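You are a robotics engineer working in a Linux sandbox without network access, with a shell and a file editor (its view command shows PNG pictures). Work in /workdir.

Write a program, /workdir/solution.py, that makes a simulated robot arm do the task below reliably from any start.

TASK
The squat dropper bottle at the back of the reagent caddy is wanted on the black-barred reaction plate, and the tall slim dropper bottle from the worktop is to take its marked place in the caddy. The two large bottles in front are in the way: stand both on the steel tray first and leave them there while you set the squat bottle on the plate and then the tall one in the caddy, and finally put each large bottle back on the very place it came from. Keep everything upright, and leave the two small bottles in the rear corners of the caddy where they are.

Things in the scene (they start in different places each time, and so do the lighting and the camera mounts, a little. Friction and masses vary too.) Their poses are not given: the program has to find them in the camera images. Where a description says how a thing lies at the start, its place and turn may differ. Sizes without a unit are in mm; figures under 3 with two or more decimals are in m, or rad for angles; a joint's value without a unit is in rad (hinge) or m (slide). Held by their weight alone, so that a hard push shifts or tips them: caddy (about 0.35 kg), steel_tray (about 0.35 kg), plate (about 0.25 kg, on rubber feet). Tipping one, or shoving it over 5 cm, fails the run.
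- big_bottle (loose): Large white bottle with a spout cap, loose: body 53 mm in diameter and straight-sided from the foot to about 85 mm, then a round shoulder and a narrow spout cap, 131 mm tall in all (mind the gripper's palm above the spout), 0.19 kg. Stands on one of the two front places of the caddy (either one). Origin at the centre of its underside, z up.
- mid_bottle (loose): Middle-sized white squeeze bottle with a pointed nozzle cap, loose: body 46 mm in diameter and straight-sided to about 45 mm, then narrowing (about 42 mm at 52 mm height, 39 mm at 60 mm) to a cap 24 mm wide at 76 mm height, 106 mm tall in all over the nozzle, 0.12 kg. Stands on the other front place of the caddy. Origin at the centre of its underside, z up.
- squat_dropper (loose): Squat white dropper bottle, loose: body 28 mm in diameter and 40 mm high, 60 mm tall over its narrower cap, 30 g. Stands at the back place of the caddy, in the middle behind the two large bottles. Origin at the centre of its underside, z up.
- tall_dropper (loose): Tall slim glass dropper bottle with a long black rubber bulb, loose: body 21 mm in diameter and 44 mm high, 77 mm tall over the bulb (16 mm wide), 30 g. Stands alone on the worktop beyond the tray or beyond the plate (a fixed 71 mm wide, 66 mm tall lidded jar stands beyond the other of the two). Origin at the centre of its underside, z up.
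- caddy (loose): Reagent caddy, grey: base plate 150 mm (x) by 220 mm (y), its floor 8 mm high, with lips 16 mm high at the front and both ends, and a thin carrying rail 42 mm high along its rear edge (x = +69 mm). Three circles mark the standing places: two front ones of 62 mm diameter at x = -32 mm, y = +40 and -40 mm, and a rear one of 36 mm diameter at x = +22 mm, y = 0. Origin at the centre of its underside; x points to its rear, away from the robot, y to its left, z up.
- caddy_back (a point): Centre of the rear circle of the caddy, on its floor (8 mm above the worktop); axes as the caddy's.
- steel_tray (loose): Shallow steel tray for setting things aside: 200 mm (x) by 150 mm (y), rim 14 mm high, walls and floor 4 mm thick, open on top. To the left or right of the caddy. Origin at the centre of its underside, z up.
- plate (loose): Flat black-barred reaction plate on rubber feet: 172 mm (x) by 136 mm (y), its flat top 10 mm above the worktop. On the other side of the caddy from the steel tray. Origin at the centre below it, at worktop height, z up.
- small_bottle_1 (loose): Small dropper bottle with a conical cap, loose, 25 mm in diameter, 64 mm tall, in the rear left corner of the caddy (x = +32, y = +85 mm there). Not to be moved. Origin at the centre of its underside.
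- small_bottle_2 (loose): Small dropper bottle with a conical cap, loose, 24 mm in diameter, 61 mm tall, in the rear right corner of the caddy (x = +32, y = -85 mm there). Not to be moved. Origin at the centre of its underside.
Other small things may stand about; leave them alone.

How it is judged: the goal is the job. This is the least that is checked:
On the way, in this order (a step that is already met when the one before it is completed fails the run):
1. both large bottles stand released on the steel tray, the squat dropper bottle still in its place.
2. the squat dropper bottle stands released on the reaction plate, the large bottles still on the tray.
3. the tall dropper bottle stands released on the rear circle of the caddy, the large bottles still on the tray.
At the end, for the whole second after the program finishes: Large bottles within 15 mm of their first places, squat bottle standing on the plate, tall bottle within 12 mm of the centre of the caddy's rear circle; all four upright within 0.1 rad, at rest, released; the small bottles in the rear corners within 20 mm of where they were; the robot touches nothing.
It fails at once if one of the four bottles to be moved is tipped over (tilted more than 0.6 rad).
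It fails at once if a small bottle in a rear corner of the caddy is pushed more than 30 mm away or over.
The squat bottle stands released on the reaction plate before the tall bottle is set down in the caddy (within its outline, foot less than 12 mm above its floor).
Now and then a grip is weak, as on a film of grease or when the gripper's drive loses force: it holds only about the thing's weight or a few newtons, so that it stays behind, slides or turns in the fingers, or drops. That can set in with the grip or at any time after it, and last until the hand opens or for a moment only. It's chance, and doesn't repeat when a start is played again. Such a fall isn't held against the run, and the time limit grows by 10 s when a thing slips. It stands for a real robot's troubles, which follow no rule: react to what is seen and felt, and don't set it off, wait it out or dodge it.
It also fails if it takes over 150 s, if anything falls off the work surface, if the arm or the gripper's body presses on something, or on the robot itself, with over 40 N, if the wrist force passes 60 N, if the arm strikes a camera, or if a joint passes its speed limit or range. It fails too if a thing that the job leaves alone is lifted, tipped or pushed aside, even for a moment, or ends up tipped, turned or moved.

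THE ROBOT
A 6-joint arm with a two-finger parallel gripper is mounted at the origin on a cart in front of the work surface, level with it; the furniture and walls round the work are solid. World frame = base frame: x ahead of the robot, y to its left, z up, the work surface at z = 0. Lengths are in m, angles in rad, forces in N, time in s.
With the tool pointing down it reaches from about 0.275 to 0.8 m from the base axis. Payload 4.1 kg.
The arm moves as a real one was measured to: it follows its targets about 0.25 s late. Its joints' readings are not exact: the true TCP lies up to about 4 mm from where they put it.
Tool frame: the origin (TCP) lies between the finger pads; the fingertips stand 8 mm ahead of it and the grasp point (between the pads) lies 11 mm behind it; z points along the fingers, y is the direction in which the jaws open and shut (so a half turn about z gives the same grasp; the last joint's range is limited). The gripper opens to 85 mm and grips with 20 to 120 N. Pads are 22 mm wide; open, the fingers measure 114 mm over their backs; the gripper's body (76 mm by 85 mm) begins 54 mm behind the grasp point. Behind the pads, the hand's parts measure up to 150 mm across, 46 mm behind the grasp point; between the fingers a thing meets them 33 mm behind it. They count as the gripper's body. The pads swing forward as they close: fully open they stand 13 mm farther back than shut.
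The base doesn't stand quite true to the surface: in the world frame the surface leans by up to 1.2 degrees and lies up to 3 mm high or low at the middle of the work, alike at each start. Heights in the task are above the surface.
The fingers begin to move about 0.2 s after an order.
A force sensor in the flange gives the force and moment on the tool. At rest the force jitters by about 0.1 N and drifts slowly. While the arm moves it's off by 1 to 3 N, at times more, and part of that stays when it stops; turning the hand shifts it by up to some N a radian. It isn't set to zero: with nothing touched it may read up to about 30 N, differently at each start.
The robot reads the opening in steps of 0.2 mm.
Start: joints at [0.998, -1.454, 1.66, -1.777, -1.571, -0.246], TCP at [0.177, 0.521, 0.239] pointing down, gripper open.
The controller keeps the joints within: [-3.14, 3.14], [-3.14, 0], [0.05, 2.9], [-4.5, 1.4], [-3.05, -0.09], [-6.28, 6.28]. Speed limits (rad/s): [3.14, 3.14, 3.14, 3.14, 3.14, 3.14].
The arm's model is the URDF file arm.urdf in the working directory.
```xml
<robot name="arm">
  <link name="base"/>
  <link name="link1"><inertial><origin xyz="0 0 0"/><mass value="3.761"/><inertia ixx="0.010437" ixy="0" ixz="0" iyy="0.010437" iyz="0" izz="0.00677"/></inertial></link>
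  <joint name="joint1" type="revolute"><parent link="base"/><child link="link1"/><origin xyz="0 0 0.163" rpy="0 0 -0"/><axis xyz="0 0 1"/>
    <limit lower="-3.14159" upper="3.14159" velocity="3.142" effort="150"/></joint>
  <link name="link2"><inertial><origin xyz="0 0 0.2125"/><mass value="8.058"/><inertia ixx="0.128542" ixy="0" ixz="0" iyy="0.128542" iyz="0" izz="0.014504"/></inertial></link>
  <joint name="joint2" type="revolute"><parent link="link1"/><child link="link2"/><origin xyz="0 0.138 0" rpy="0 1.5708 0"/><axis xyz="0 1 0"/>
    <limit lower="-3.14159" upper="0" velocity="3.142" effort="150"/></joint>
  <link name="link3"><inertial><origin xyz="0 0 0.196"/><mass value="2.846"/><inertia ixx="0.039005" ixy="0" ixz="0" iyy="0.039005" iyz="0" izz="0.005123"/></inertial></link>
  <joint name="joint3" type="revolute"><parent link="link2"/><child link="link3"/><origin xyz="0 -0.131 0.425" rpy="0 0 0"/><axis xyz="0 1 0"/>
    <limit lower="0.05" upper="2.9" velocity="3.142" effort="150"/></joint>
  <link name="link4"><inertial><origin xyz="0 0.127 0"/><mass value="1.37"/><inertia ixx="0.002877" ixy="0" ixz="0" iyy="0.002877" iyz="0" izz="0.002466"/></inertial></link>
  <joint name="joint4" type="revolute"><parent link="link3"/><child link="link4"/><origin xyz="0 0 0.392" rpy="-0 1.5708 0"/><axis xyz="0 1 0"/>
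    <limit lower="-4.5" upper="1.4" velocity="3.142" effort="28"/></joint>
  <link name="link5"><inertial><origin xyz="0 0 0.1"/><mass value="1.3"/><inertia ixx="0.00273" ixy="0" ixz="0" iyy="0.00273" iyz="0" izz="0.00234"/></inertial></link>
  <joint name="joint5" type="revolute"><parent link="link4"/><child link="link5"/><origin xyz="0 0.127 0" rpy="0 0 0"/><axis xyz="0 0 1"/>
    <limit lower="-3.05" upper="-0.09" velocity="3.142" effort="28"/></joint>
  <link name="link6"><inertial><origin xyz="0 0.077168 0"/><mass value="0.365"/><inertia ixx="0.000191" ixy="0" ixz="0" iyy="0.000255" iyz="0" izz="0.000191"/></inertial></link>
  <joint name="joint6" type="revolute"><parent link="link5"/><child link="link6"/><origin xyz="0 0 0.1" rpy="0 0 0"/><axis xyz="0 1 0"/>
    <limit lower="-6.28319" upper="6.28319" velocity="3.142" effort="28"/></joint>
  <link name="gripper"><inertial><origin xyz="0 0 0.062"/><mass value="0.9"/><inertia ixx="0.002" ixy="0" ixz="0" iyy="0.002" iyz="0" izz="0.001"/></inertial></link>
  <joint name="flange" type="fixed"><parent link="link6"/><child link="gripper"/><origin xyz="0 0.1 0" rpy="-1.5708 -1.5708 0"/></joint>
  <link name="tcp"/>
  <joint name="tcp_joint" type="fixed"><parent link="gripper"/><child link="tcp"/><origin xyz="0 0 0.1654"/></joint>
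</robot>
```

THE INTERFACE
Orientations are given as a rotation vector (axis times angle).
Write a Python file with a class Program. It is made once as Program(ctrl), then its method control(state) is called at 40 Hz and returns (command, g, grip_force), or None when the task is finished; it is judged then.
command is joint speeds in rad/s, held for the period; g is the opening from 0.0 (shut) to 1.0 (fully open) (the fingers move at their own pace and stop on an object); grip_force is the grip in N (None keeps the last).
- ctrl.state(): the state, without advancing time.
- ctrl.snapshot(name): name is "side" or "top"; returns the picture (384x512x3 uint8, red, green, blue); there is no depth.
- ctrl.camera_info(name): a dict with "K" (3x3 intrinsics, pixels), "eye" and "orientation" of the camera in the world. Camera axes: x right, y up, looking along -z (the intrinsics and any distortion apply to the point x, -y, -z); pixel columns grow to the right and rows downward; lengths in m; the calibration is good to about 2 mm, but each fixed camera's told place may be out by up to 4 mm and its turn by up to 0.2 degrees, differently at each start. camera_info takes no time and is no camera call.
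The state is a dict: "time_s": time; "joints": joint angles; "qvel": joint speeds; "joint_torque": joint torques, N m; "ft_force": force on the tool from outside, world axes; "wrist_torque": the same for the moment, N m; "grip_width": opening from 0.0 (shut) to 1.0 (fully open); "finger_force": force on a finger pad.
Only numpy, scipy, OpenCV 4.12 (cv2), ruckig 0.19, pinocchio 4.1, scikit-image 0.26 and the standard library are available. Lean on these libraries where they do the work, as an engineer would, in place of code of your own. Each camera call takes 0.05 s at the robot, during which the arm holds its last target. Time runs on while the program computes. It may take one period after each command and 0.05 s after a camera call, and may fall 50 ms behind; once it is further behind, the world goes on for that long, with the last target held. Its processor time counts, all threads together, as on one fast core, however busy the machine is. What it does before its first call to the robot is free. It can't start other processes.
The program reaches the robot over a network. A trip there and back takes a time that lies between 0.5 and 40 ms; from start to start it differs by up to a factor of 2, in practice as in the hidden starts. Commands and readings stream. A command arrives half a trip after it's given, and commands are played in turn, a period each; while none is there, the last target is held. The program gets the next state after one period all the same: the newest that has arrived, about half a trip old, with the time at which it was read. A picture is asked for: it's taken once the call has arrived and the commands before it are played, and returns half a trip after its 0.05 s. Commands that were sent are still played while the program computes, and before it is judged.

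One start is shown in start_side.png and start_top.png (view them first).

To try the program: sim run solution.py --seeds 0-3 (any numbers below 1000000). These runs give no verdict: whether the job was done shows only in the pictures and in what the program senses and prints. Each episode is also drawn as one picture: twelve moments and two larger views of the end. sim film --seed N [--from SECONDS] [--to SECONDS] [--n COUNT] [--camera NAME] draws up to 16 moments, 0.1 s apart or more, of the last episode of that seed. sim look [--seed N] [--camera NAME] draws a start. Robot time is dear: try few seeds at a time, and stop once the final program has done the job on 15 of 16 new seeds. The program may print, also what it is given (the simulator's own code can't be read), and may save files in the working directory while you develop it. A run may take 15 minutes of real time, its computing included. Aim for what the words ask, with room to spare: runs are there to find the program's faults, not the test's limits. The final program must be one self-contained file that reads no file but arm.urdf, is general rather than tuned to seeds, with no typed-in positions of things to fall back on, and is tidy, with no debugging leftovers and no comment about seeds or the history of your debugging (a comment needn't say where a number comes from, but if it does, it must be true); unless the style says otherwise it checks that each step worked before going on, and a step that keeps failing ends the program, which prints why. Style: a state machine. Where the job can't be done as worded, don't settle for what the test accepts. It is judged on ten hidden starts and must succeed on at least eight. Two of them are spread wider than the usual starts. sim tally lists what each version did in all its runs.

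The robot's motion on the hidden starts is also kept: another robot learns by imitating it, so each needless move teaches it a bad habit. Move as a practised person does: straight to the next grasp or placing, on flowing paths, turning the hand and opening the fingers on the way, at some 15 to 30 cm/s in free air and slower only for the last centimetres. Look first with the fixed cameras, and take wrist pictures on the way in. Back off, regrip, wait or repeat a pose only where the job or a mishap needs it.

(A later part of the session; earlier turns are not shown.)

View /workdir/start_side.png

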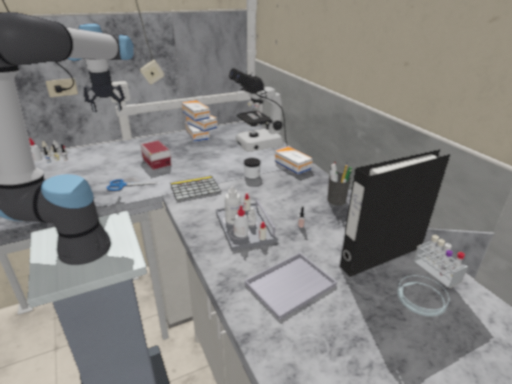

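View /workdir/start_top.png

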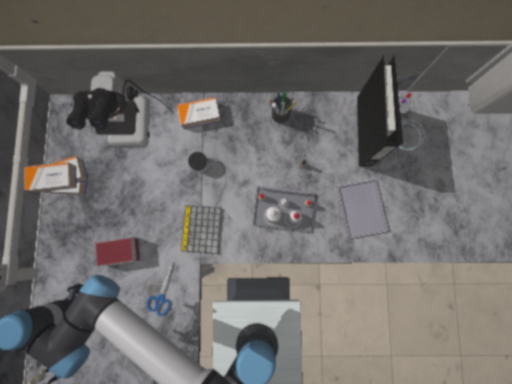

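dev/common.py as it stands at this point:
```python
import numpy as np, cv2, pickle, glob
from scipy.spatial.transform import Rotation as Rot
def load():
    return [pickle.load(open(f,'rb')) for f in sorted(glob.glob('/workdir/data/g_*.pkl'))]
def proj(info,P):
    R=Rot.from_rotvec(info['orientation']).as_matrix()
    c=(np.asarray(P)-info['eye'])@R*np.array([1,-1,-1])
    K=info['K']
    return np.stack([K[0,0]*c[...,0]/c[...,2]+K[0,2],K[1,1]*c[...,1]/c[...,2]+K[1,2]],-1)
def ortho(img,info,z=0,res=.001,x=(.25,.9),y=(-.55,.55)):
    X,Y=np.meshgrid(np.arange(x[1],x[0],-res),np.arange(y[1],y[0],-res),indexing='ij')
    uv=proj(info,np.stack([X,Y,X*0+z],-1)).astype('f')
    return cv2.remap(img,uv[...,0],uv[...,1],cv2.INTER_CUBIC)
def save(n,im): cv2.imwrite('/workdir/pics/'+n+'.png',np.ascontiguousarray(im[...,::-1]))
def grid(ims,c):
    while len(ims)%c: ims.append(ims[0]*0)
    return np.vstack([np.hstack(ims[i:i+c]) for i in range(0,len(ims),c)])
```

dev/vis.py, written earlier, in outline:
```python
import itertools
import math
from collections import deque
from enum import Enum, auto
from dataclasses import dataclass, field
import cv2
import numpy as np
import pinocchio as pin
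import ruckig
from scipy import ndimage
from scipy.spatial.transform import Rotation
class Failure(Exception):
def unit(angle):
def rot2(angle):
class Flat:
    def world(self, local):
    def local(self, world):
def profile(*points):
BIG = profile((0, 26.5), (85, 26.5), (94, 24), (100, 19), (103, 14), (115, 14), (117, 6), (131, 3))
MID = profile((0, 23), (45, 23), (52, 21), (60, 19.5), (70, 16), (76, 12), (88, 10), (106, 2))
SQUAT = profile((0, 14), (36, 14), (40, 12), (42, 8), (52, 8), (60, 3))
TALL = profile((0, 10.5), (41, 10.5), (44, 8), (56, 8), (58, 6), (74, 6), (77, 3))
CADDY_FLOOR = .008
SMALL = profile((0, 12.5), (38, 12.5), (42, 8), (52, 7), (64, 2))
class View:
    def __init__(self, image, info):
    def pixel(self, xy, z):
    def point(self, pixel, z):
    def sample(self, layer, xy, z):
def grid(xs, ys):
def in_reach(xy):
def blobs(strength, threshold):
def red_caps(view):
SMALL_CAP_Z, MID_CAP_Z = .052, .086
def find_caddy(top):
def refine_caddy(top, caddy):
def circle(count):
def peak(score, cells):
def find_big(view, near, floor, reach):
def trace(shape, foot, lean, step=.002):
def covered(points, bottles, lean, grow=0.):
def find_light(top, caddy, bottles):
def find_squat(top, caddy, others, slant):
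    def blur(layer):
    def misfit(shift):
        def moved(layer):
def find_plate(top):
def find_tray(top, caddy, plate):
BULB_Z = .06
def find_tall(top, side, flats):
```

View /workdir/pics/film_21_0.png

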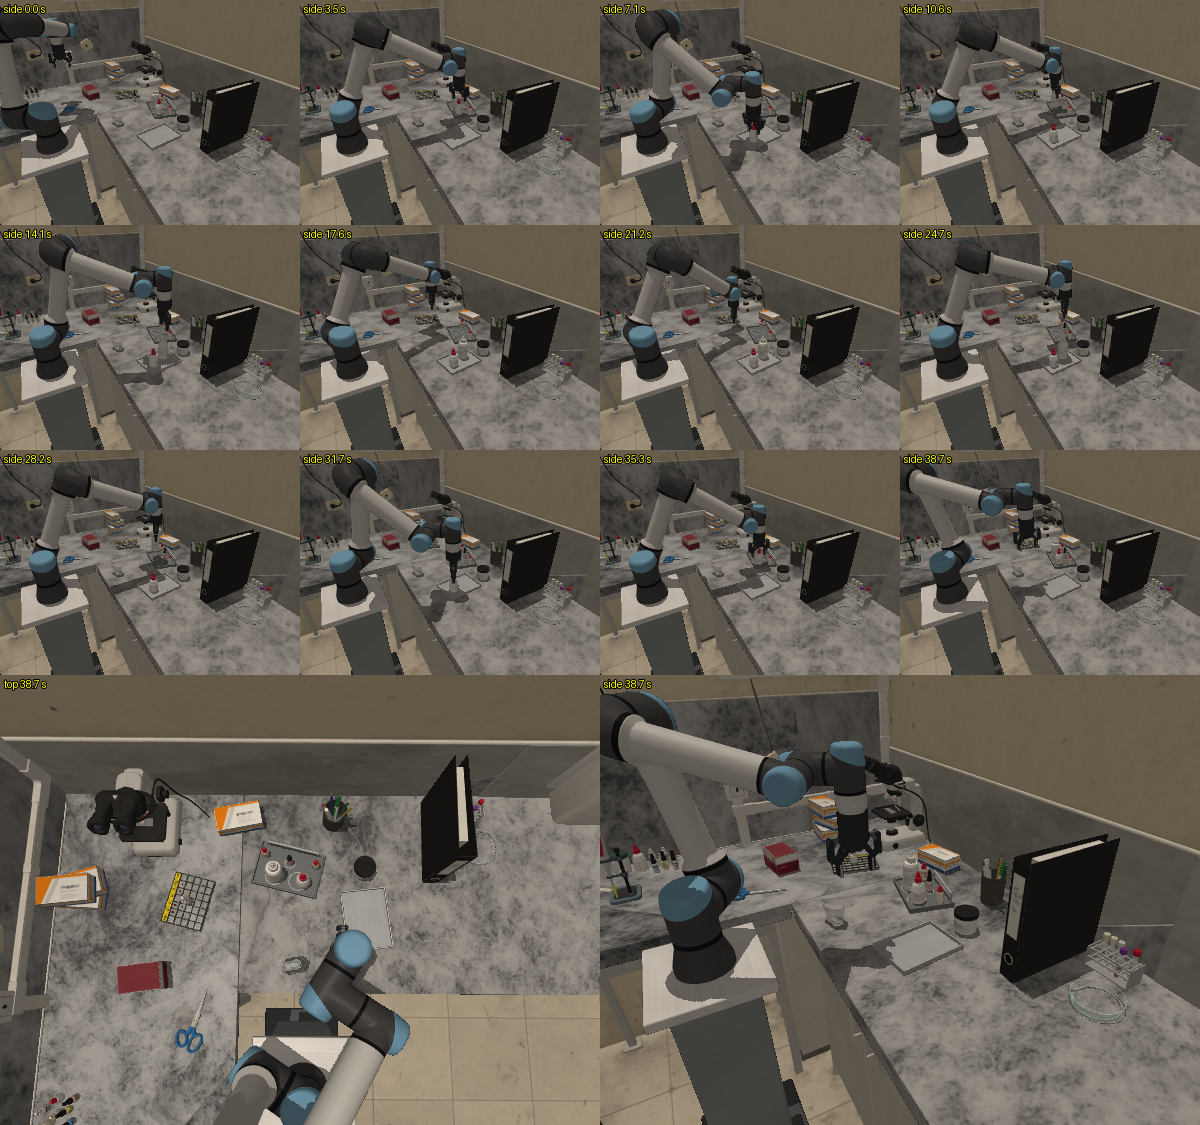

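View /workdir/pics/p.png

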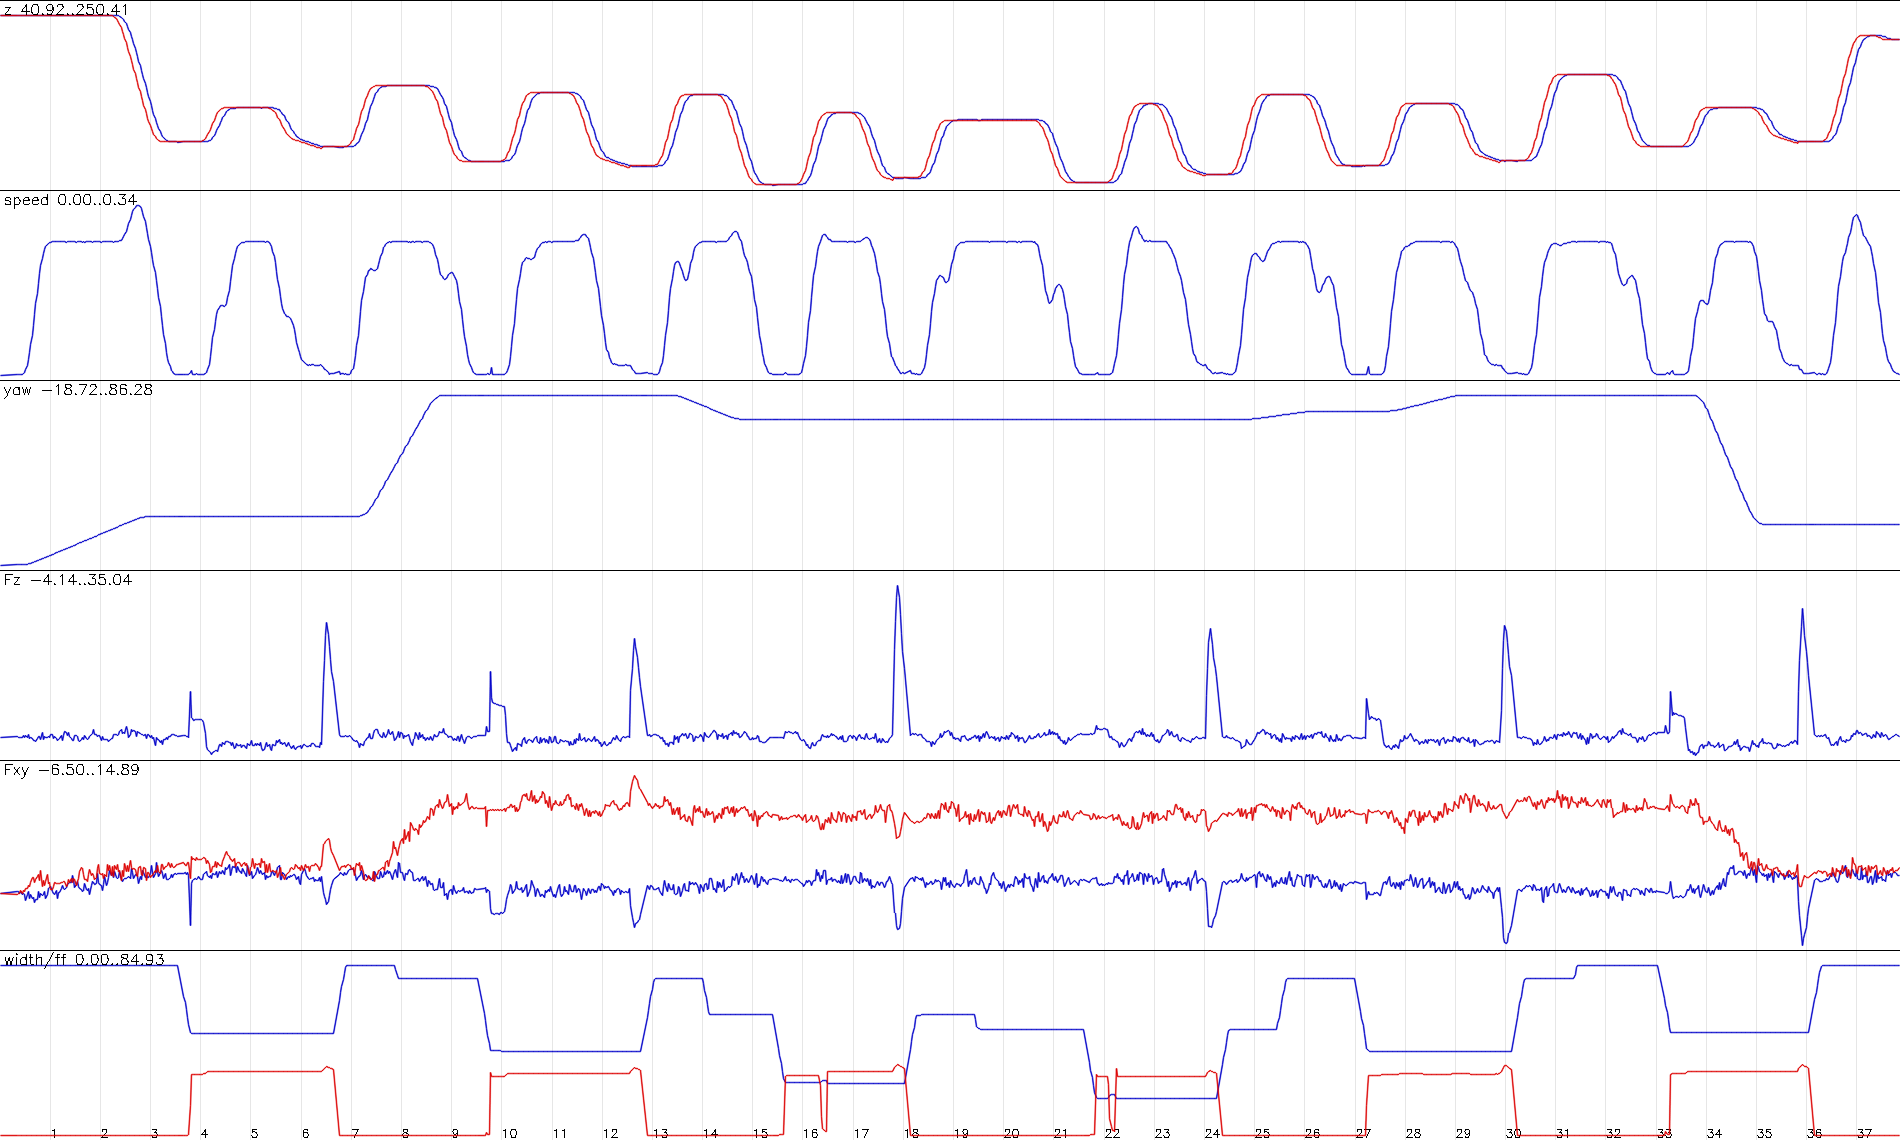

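```bash
cd /workdir; sim run dev/run.py --seeds 2-7 | grep -v "0\.0[0-9]*$"; cat > dev/slips.py <<'E'
import sys,pickle,numpy as np,glob
for f in sorted(glob.glob('/workdir/data/r_*.pkl'))[-int(sys.argv[1]):]:
    L=pickle.load(open(f,'rb'))['log'];print(f)
    seg=[]
    for l in L+[dict(phase='')]:
        if l['phase'] in('CARRY',): seg.append(l)
        elif seg:
            w=np.array([s['st']['grip_width']*85 for s in seg]);ff=np.array([s['st']['finger_force'] for s in seg]);t=np.array([s['st']['time_s'] for s in seg])
            low=t[ff<20]
            print('  n',seg[0]['n'],'t %.1f-%.1f w %.1f->%.1f (%.1f..%.1f) ff %.1f..%.1f'%(t[0],t[-1],w[0],w[-1],w.min(),w.max(),ff.min(),ff.max()),('WEAK %.2f-%.2f'%(low[0],low[-1]) if len(low) else ''));seg=[]
E
python3 dev/slips.py 8; sim tally
```

```text
seed 2: ran (35.85 s, 0.41 s of it while the program computed)
  peaks (forces smoothed over 0.04 s; joint_speed as a share of its limit): {'wrist_N': 26.18, 'joint_speed': 0.48}
  printed:
    mid bottle touch -1.4 width 41.7
    big bottle touch -1.5 width 51.2
    squat dropper touch 1.4 width 26.4
    tall dropper touch -2.1 width 18.9
    big bottle touch 0.5 width 51.1
    mid bottle touch 0.6 width 41.7
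    /workdir/data/r_1799215173924.pkl t 34.3917 bias [0. 0.]
seed 3: ran (38.74 s, 0.35 s of it while the program computed)
  peaks (forces smoothed over 0.04 s; joint_speed as a share of its limit): {'wrist_N': 23.81, 'joint_speed': 0.35}
  printed:
    big bottle touch -2.0 width 51.2
    mid bottle touch -2.2 width 41.4
    squat dropper touch 2.6 width 26.2
    tall dropper touch -1.6 width 18.9
    mid bottle touch 0.6 width 41.7
    big bottle touch 0.4 width 50.9
    /workdir/data/r_1799215163839.pkl t 37.2667 bias [0. 0.]
seed 4: ran (37.89 s, 0.45 s of it while the program computed)
  peaks (forces smoothed over 0.04 s; joint_speed as a share of its limit): {'wrist_N': 31.13, 'joint_speed': 0.45}
  printed:
    mid bottle touch -1.9 width 41.0
    big bottle touch -2.2 width 51.1
    squat dropper touch 2.3 width 26.4
    tall dropper touch -2.5 width 18.6
    big bottle touch 0.2 width 51.2
    mid bottle touch 0.6 width 41.5
    /workdir/data/r_1799215168345.pkl t 36.4 bias [0. 0.]
seed 5: ran (43.44 s, 0.35 s of it while the program computed)
  peaks (forces smoothed over 0.04 s; joint_speed as a share of its limit): {'wrist_N': 25.1, 'joint_speed': 0.4}
  printed:
    mid bottle touch 2.1 width 41.7
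    big bottle touch 2.6 width 51.4
    squat dropper touch -2.2 width 26.2
    tall dropper touch -1.4 width 18.9
    big bottle touch 0.5 width 50.9
    mid bottle touch 1.0 width 41.2
    /workdir/data/r_1799215175527.pkl t 41.9833 bias [0. 0.]
seed 6: ran (39.13 s, 0.29 s of it while the program computed)
  peaks (forces smoothed over 0.04 s; joint_speed as a share of its limit): {'wrist_N': 33.49, 'joint_speed': 0.26}
  printed:
    big bottle touch 2.9 width 50.9
    mid bottle touch 4.0 width 41.5
    squat dropper touch -1.7 width 26.0
    tall dropper touch 2.0 width 18.4
    mid bottle touch 0.5 width 41.4
    big bottle touch 0.2 width 50.9
    /workdir/data/r_1799215229474.pkl t 37.6833 bias [0. 0.]
seed 7: ran (37.74 s, 0.33 s of it while the program computed)
  peaks (forces smoothed over 0.04 s; joint_speed as a share of its limit): {'wrist_N': 29.17, 'joint_speed': 0.53}
  printed:
    mid bottle touch -1.4 width 41.2
    big bottle touch -1.5 width 51.1
    squat dropper touch 2.2 width 26.2
    tall dropper touch -1.6 width 19.1
    big bottle touch 0.3 width 50.9
    mid bottle touch 0.8 width 41.2
    /workdir/data/r_1799215235838.pkl t 36.2667 bias [0. 0.]
seed 2 drawn, picture: /workdir/pics/film_27_2.png
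seed 3 drawn, picture: /workdir/pics/film_27_3.png
seed 4 drawn, picture: /workdir/pics/film_27_4.png
seed 5 drawn, picture: /workdir/pics/film_27_5.png
seed 6 drawn, picture: /workdir/pics/film_27_6.png
seed 7 drawn, picture: /workdir/pics/film_27_7.png
6 run
/workdir/data/r_1799215057741.pkl
  n 6 t 4.4-6.4 w 42.0->42.0 (42.0..42.0) ff 29.8..30.6 
  n 5 t 10.4-12.4 w 51.2->51.2 (51.2..51.2) ff 31.2..31.7 
  n 4 t 16.0-18.1 w 26.4->27.2 (26.4..27.2) ff 8.4..30.0 WEAK 16.09-18.12
  n 3 t 21.1-22.9 w 18.6->18.6 (18.6..18.6) ff 29.2..29.3 
  n 2 t 26.6-28.6 w 51.1->51.1 (51.1..51.1) ff 30.8..31.5 
  n 1 t 32.5-34.5 w 41.4->41.2 (41.2..41.4) ff 29.3..29.9 
/workdir/data/r_1799215058903.pkl
  n 6 t 3.9-5.9 w 50.9->50.9 (50.9..50.9) ff 30.4..31.5 
  n 5 t 9.9-12.1 w 42.0->41.9 (41.9..42.0) ff 29.4..30.5 
  n 4 t 15.8-17.7 w 26.2->25.9 (25.9..27.2) ff 1.5..31.9 WEAK 16.38-16.48
  n 3 t 22.0-23.8 w 18.4->18.2 (18.2..20.3) ff 2.0..33.1 WEAK 22.12-22.23
  n 2 t 27.4-29.6 w 41.9->41.7 (41.7..41.9) ff 29.8..30.5 
  n 1 t 33.5-35.5 w 51.2->51.2 (51.2..51.2) ff 30.6..31.6 
/workdir/data/r_1799215163839.pkl
  n 6 t 4.4-6.3 w 51.2->51.2 (51.2..51.2) ff 30.9..31.7 
  n 5 t 10.4-12.5 w 41.4->41.4 (41.4..41.4) ff 29.6..30.1 
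  n 4 t 16.2-18.2 w 26.2->26.2 (26.2..26.2) ff 29.5..29.5 
  n 3 t 21.7-23.1 w 18.9->18.9 (18.9..18.9) ff 29.2..29.3 
  n 2 t 26.9-29.1 w 41.7->41.7 (41.7..41.7) ff 29.4..29.9 
  n 1 t 33.0-35.0 w 51.1->50.9 (50.9..51.1) ff 30.7..31.6 
/workdir/data/r_1799215168345.pkl
  n 6 t 4.2-6.1 w 41.2->41.0 (41.0..41.2) ff 29.2..29.2 
  n 5 t 9.9-11.8 w 51.1->51.1 (51.1..51.1) ff 30.5..31.5 
  n 4 t 15.4-17.5 w 26.4->26.4 (26.4..26.4) ff 29.7..29.9 
  n 3 t 20.5-22.4 w 18.6->18.6 (18.6..18.6) ff 29.2..29.3 
  n 2 t 26.1-28.2 w 51.2->51.2 (51.2..51.2) ff 30.5..31.5 
  n 1 t 32.1-34.0 w 41.7->41.5 (41.5..41.7) ff 29.1..29.8 
/workdir/data/r_1799215173924.pkl
  n 6 t 4.3-5.9 w 41.7->41.7 (41.7..41.7) ff 29.1..29.2 
  n 5 t 9.3-11.1 w 51.2->51.2 (51.2..51.2) ff 30.6..31.7 
  n 4 t 14.3-16.5 w 26.2->27.2 (26.2..27.2) ff 4.2..29.6 WEAK 14.43-16.48
  n 3 t 19.6-21.3 w 18.9->18.9 (18.9..18.9) ff 29.3..29.3 
  n 2 t 24.7-26.6 w 51.2->51.1 (51.1..51.2) ff 30.6..31.7 
  n 1 t 30.2-31.9 w 41.7->41.7 (41.7..41.7) ff 29.4..29.9 
/workdir/data/r_1799215175527.pkl
  n 6 t 4.6-7.0 w 41.9->41.7 (41.7..41.9) ff 29.6..30.5 
  n 5 t 11.2-13.6 w 51.4->51.4 (51.4..51.4) ff 31.1..31.5 
  n 4 t 17.4-19.5 w 26.2->26.2 (26.2..26.2) ff 29.5..29.6 
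  n 3 t 24.2-25.9 w 18.9->18.9 (18.9..18.9) ff 29.3..29.3 
  n 2 t 30.0-32.4 w 50.9->50.9 (50.9..50.9) ff 31.2..31.5 
  n 1 t 36.8-39.2 w 41.4->41.2 (41.2..41.4) ff 29.4..30.0 
/workdir/data/r_1799215229474.pkl
  n 6 t 3.6-5.7 w 51.1->50.9 (50.9..51.1) ff 30.5..31.5 
  n 5 t 9.6-12.0 w 41.7->41.5 (41.5..41.7) ff 29.5..30.1 
  n 4 t 15.5-17.5 w 26.0->26.0 (26.0..26.0) ff 29.4..29.5 
  n 3 t 20.6-22.7 w 18.4->18.4 (18.4..18.4) ff 29.2..29.3 
  n 2 t 26.4-28.8 w 41.5->41.4 (41.4..41.5) ff 29.5..29.9 
  n 1 t 32.9-35.0 w 50.9->50.9 (50.9..50.9) ff 31.3..31.5 
/workdir/data/r_1799215235838.pkl
  n 6 t 4.0-6.0 w 41.2->41.2 (41.2..41.2) ff 29.2..29.3 
  n 5 t 9.7-11.9 w 51.1->51.1 (51.1..51.1) ff 30.6..31.6 
  n 4 t 15.4-17.4 w 26.2->26.2 (26.2..26.2) ff 29.4..29.5 
  n 3 t 20.5-22.2 w 19.1->19.1 (19.1..19.1) ff 29.2..29.3 
  n 2 t 25.8-28.1 w 50.9->50.9 (50.9..50.9) ff 31.4..31.6 
  n 1 t 32.0-34.0 w 41.4->41.2 (41.2..41.4) ff 29.6..30.2 
version 1, dev/grab.py: 2 runs, on seeds 0-1; peak wrist force 0 N, highest fall 0 mm, largest shift of a thing to be left alone 1 mm
version 2, dev/grab.py: 16 runs, on seeds 0-15; peak wrist force 0 N, highest fall 0 mm, largest shift of a thing to be left alone 2 mm
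version 3, dev/ident.py: 1 runs, on seeds 0; peak wrist force 1 N, highest fall 0 mm, largest shift of a thing to be left alone 0 mm
version 4, dev/run.py: 8 runs, on seeds 0-7; peak wrist force 34 N, highest fall 0 mm, largest shift of a thing to be left alone 6 mm
The program as it stands hasn't run.
```

```bash
cd /workdir/dev; cat > diff.py <<'E'
from common import *
import vis,sys
np.set_printoptions(precision=1,suppress=True,linewidth=220)
ims=[]
for f in sorted(glob.glob('/workdir/data/r_*.pkl'))[-8:]:
    P=[p for p in pickle.load(open(f,'rb'))['pics'] if p['name']=='top']
    a,b=P[0]['img'].astype('f'),P[-1]['img'].astype('f')
    ims.append(cv2.resize(np.clip(128+3*(b-a),0,255).astype('u1')[70:340],None,fx=1.8,fy=1.8))
    r=[vis.find_caddy(vis.View(p['img'],p['info'])) for p in (P[0],P[-1])]
    print((np.array(r[1][1])-r[0][1]).ravel()*1e3,(r[1][2]-r[0][2])*1e3)
save('o',grid(ims,2))
E
python3 diff.py
```

View /workdir/pics/o.png

```text
[ 0.1 -0.   0.  -0. ] [2.3 1.5]
[0.  0.1 0.1 0. ] [0.9 5. ]
[-0.  -0.   0.1  0. ] [ 0.6 -1.3]
[ 0.1 -0.   0.   0. ] [-5.   2.2]
[-0.1 -0.1  0.   0. ] [2.5 2.1]
[ 0. -0.  0. -0.] [-2.7  1.2]
[-0.1 -0.   0.  -0.1] [-0.2 -0.4]
[0.  0.  0.1 0. ] [0.8 0.5]
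```

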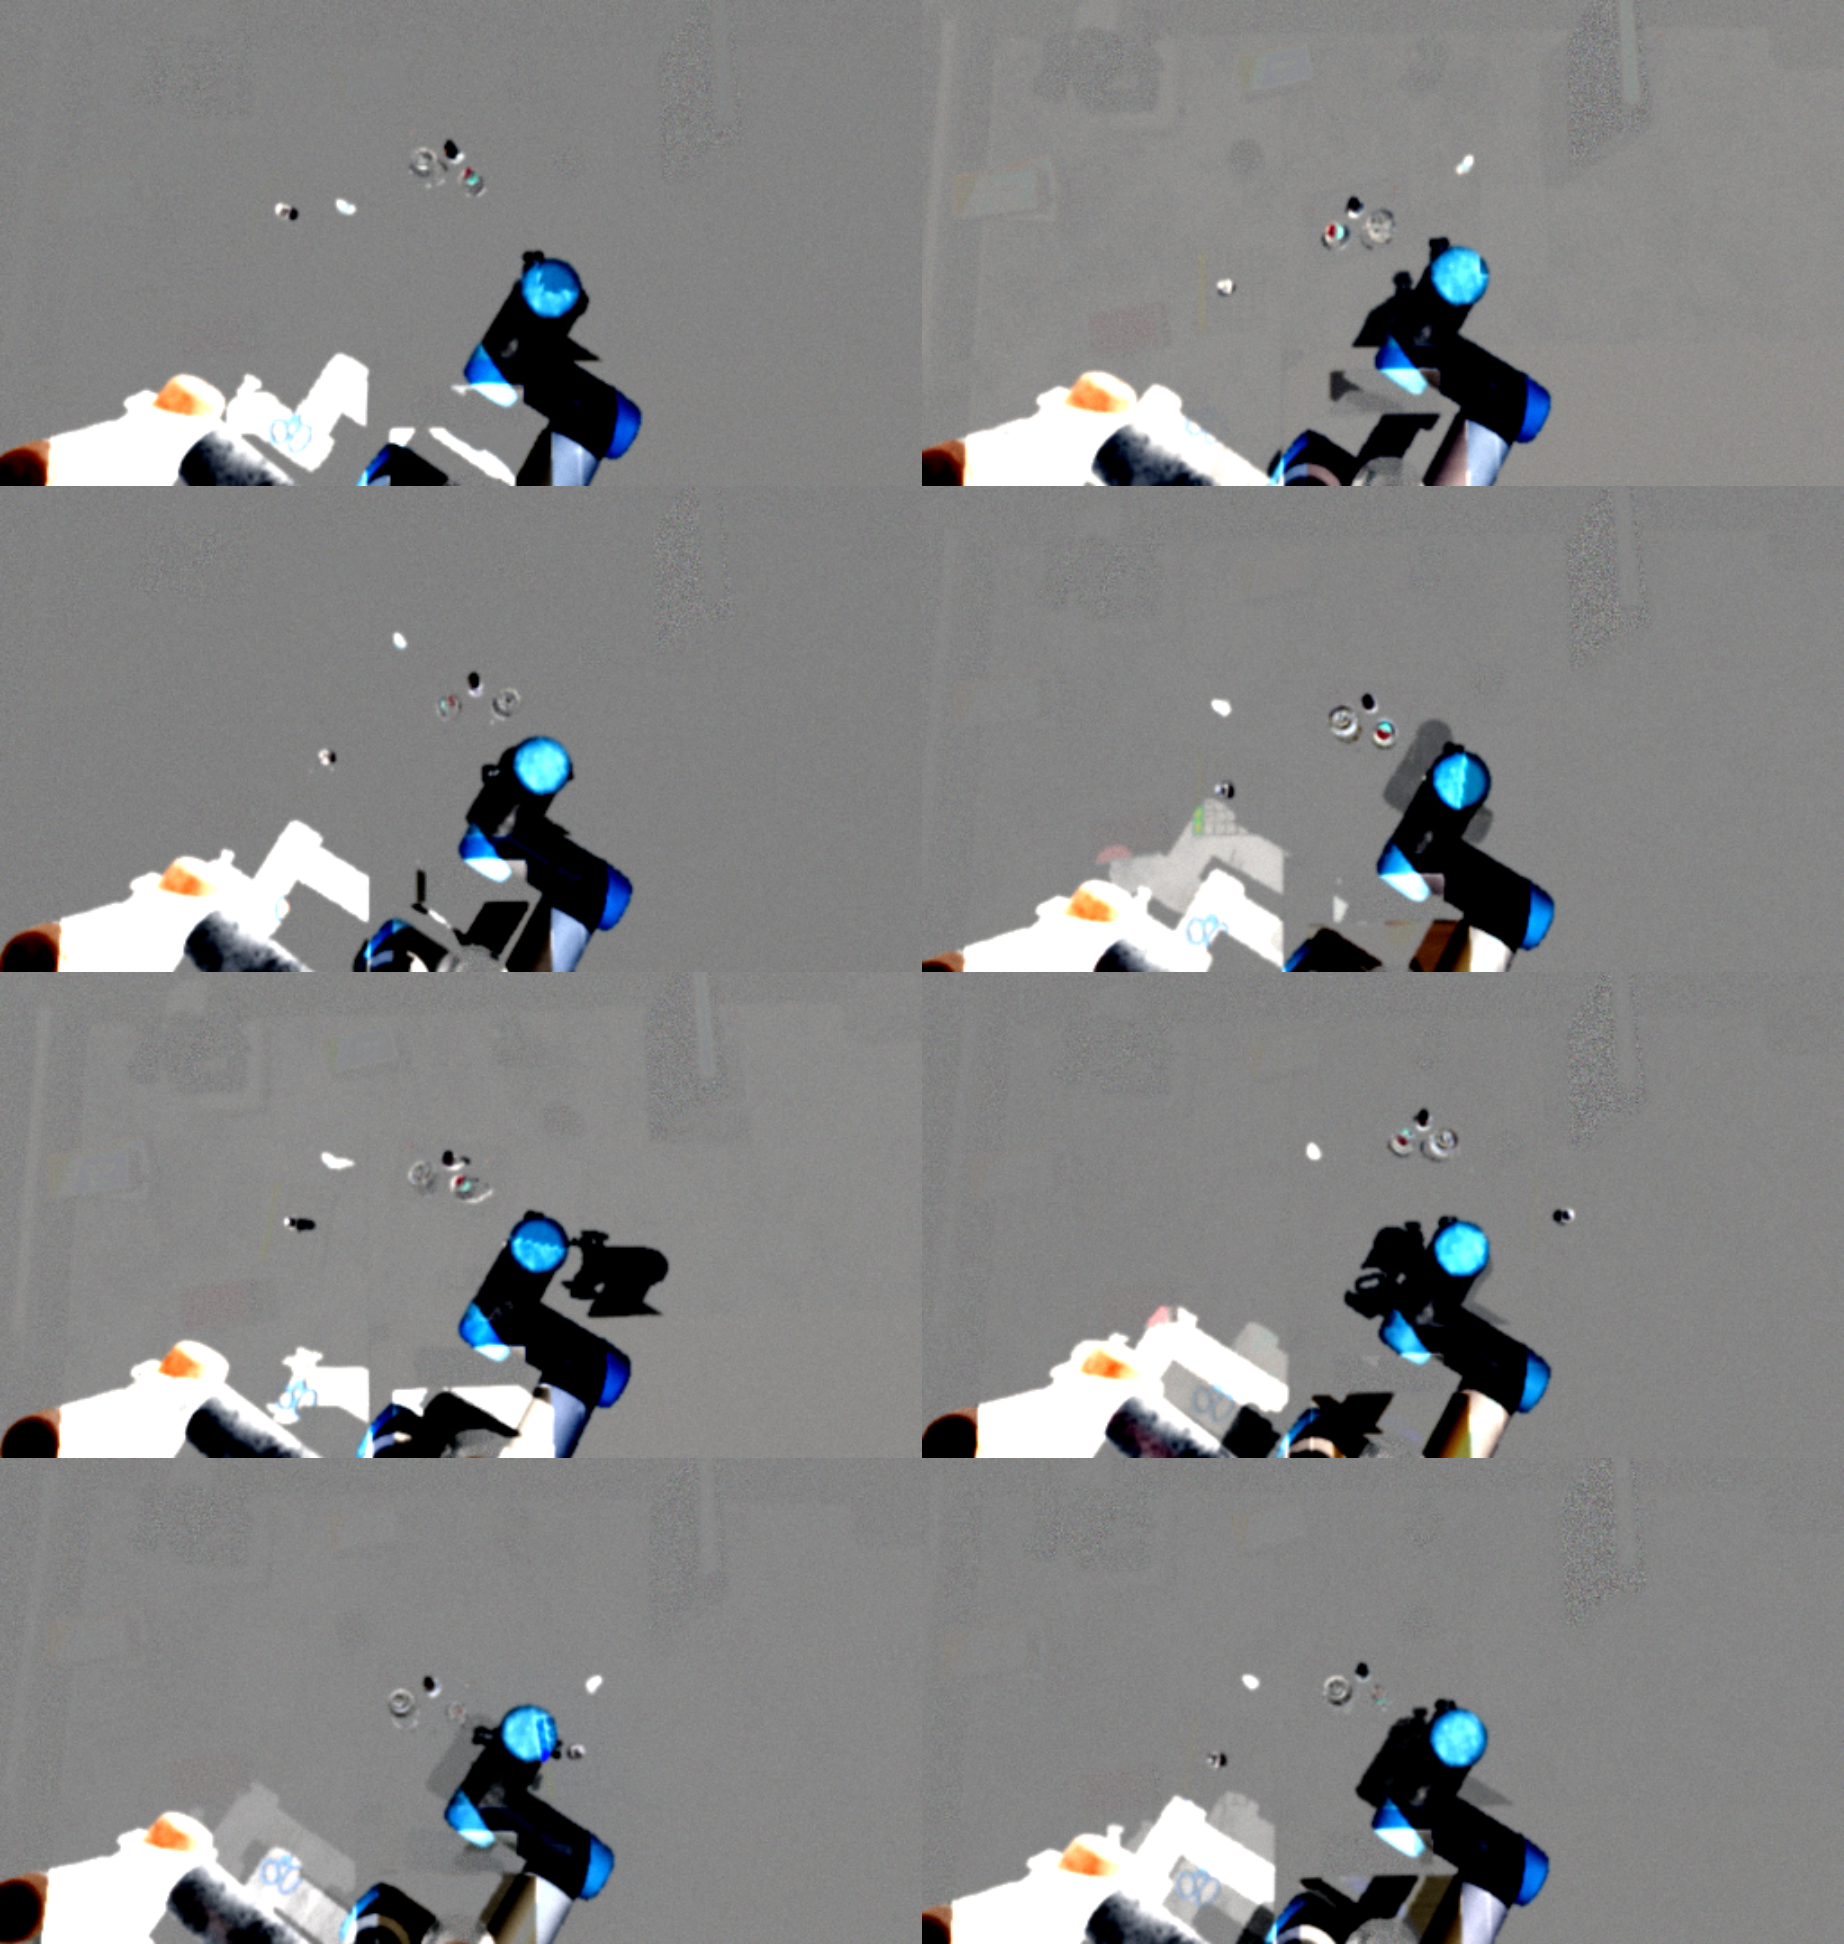

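```bash
cd /workdir/dev; cat > diff2.py <<'E'
from common import *
ims=[]
for k,f in enumerate(sorted(glob.glob('/workdir/data/r_*.pkl'))[-8:]):
    if k not in(0,2,4,5): continue
    P=[p for p in pickle.load(open(f,'rb'))['pics'] if p['name']=='side']
    u,v=np.int32(proj(P[0]['info'],[.375,.03,.03]))
    for p in P[::2]+P[-1:]:
        I=cv2.resize(p['img'][v-22:v+22,u-22:u+22],None,fx=5,fy=5,interpolation=cv2.INTER_CUBIC);cv2.putText(I,'%.0f'%p['t'],(2,14),0,.5,(255,0,0));cv2.drawMarker(I,(110,110),(0,255,0));ims.append(I)
save('o',grid(ims,8))
E
python3 diff2.py; cat > idle.py <<'E'
import numpy as np
class Program:
    def __init__(s,c): pass
    def control(s,st): return None if st['time_s']>38 else (np.zeros(6),1.,None)
E
cd ..; sim run dev/idle.py --seeds 0-3 | grep -c ran; sim tally | tail -2
```

View /workdir/pics/o.png

```text
4
version 5, dev/idle.py: 4 runs, on seeds 0-3; peak wrist force 0 N, highest fall 0 mm, largest shift of a thing to be left alone 1 mm
The program as it stands hasn't run.
```

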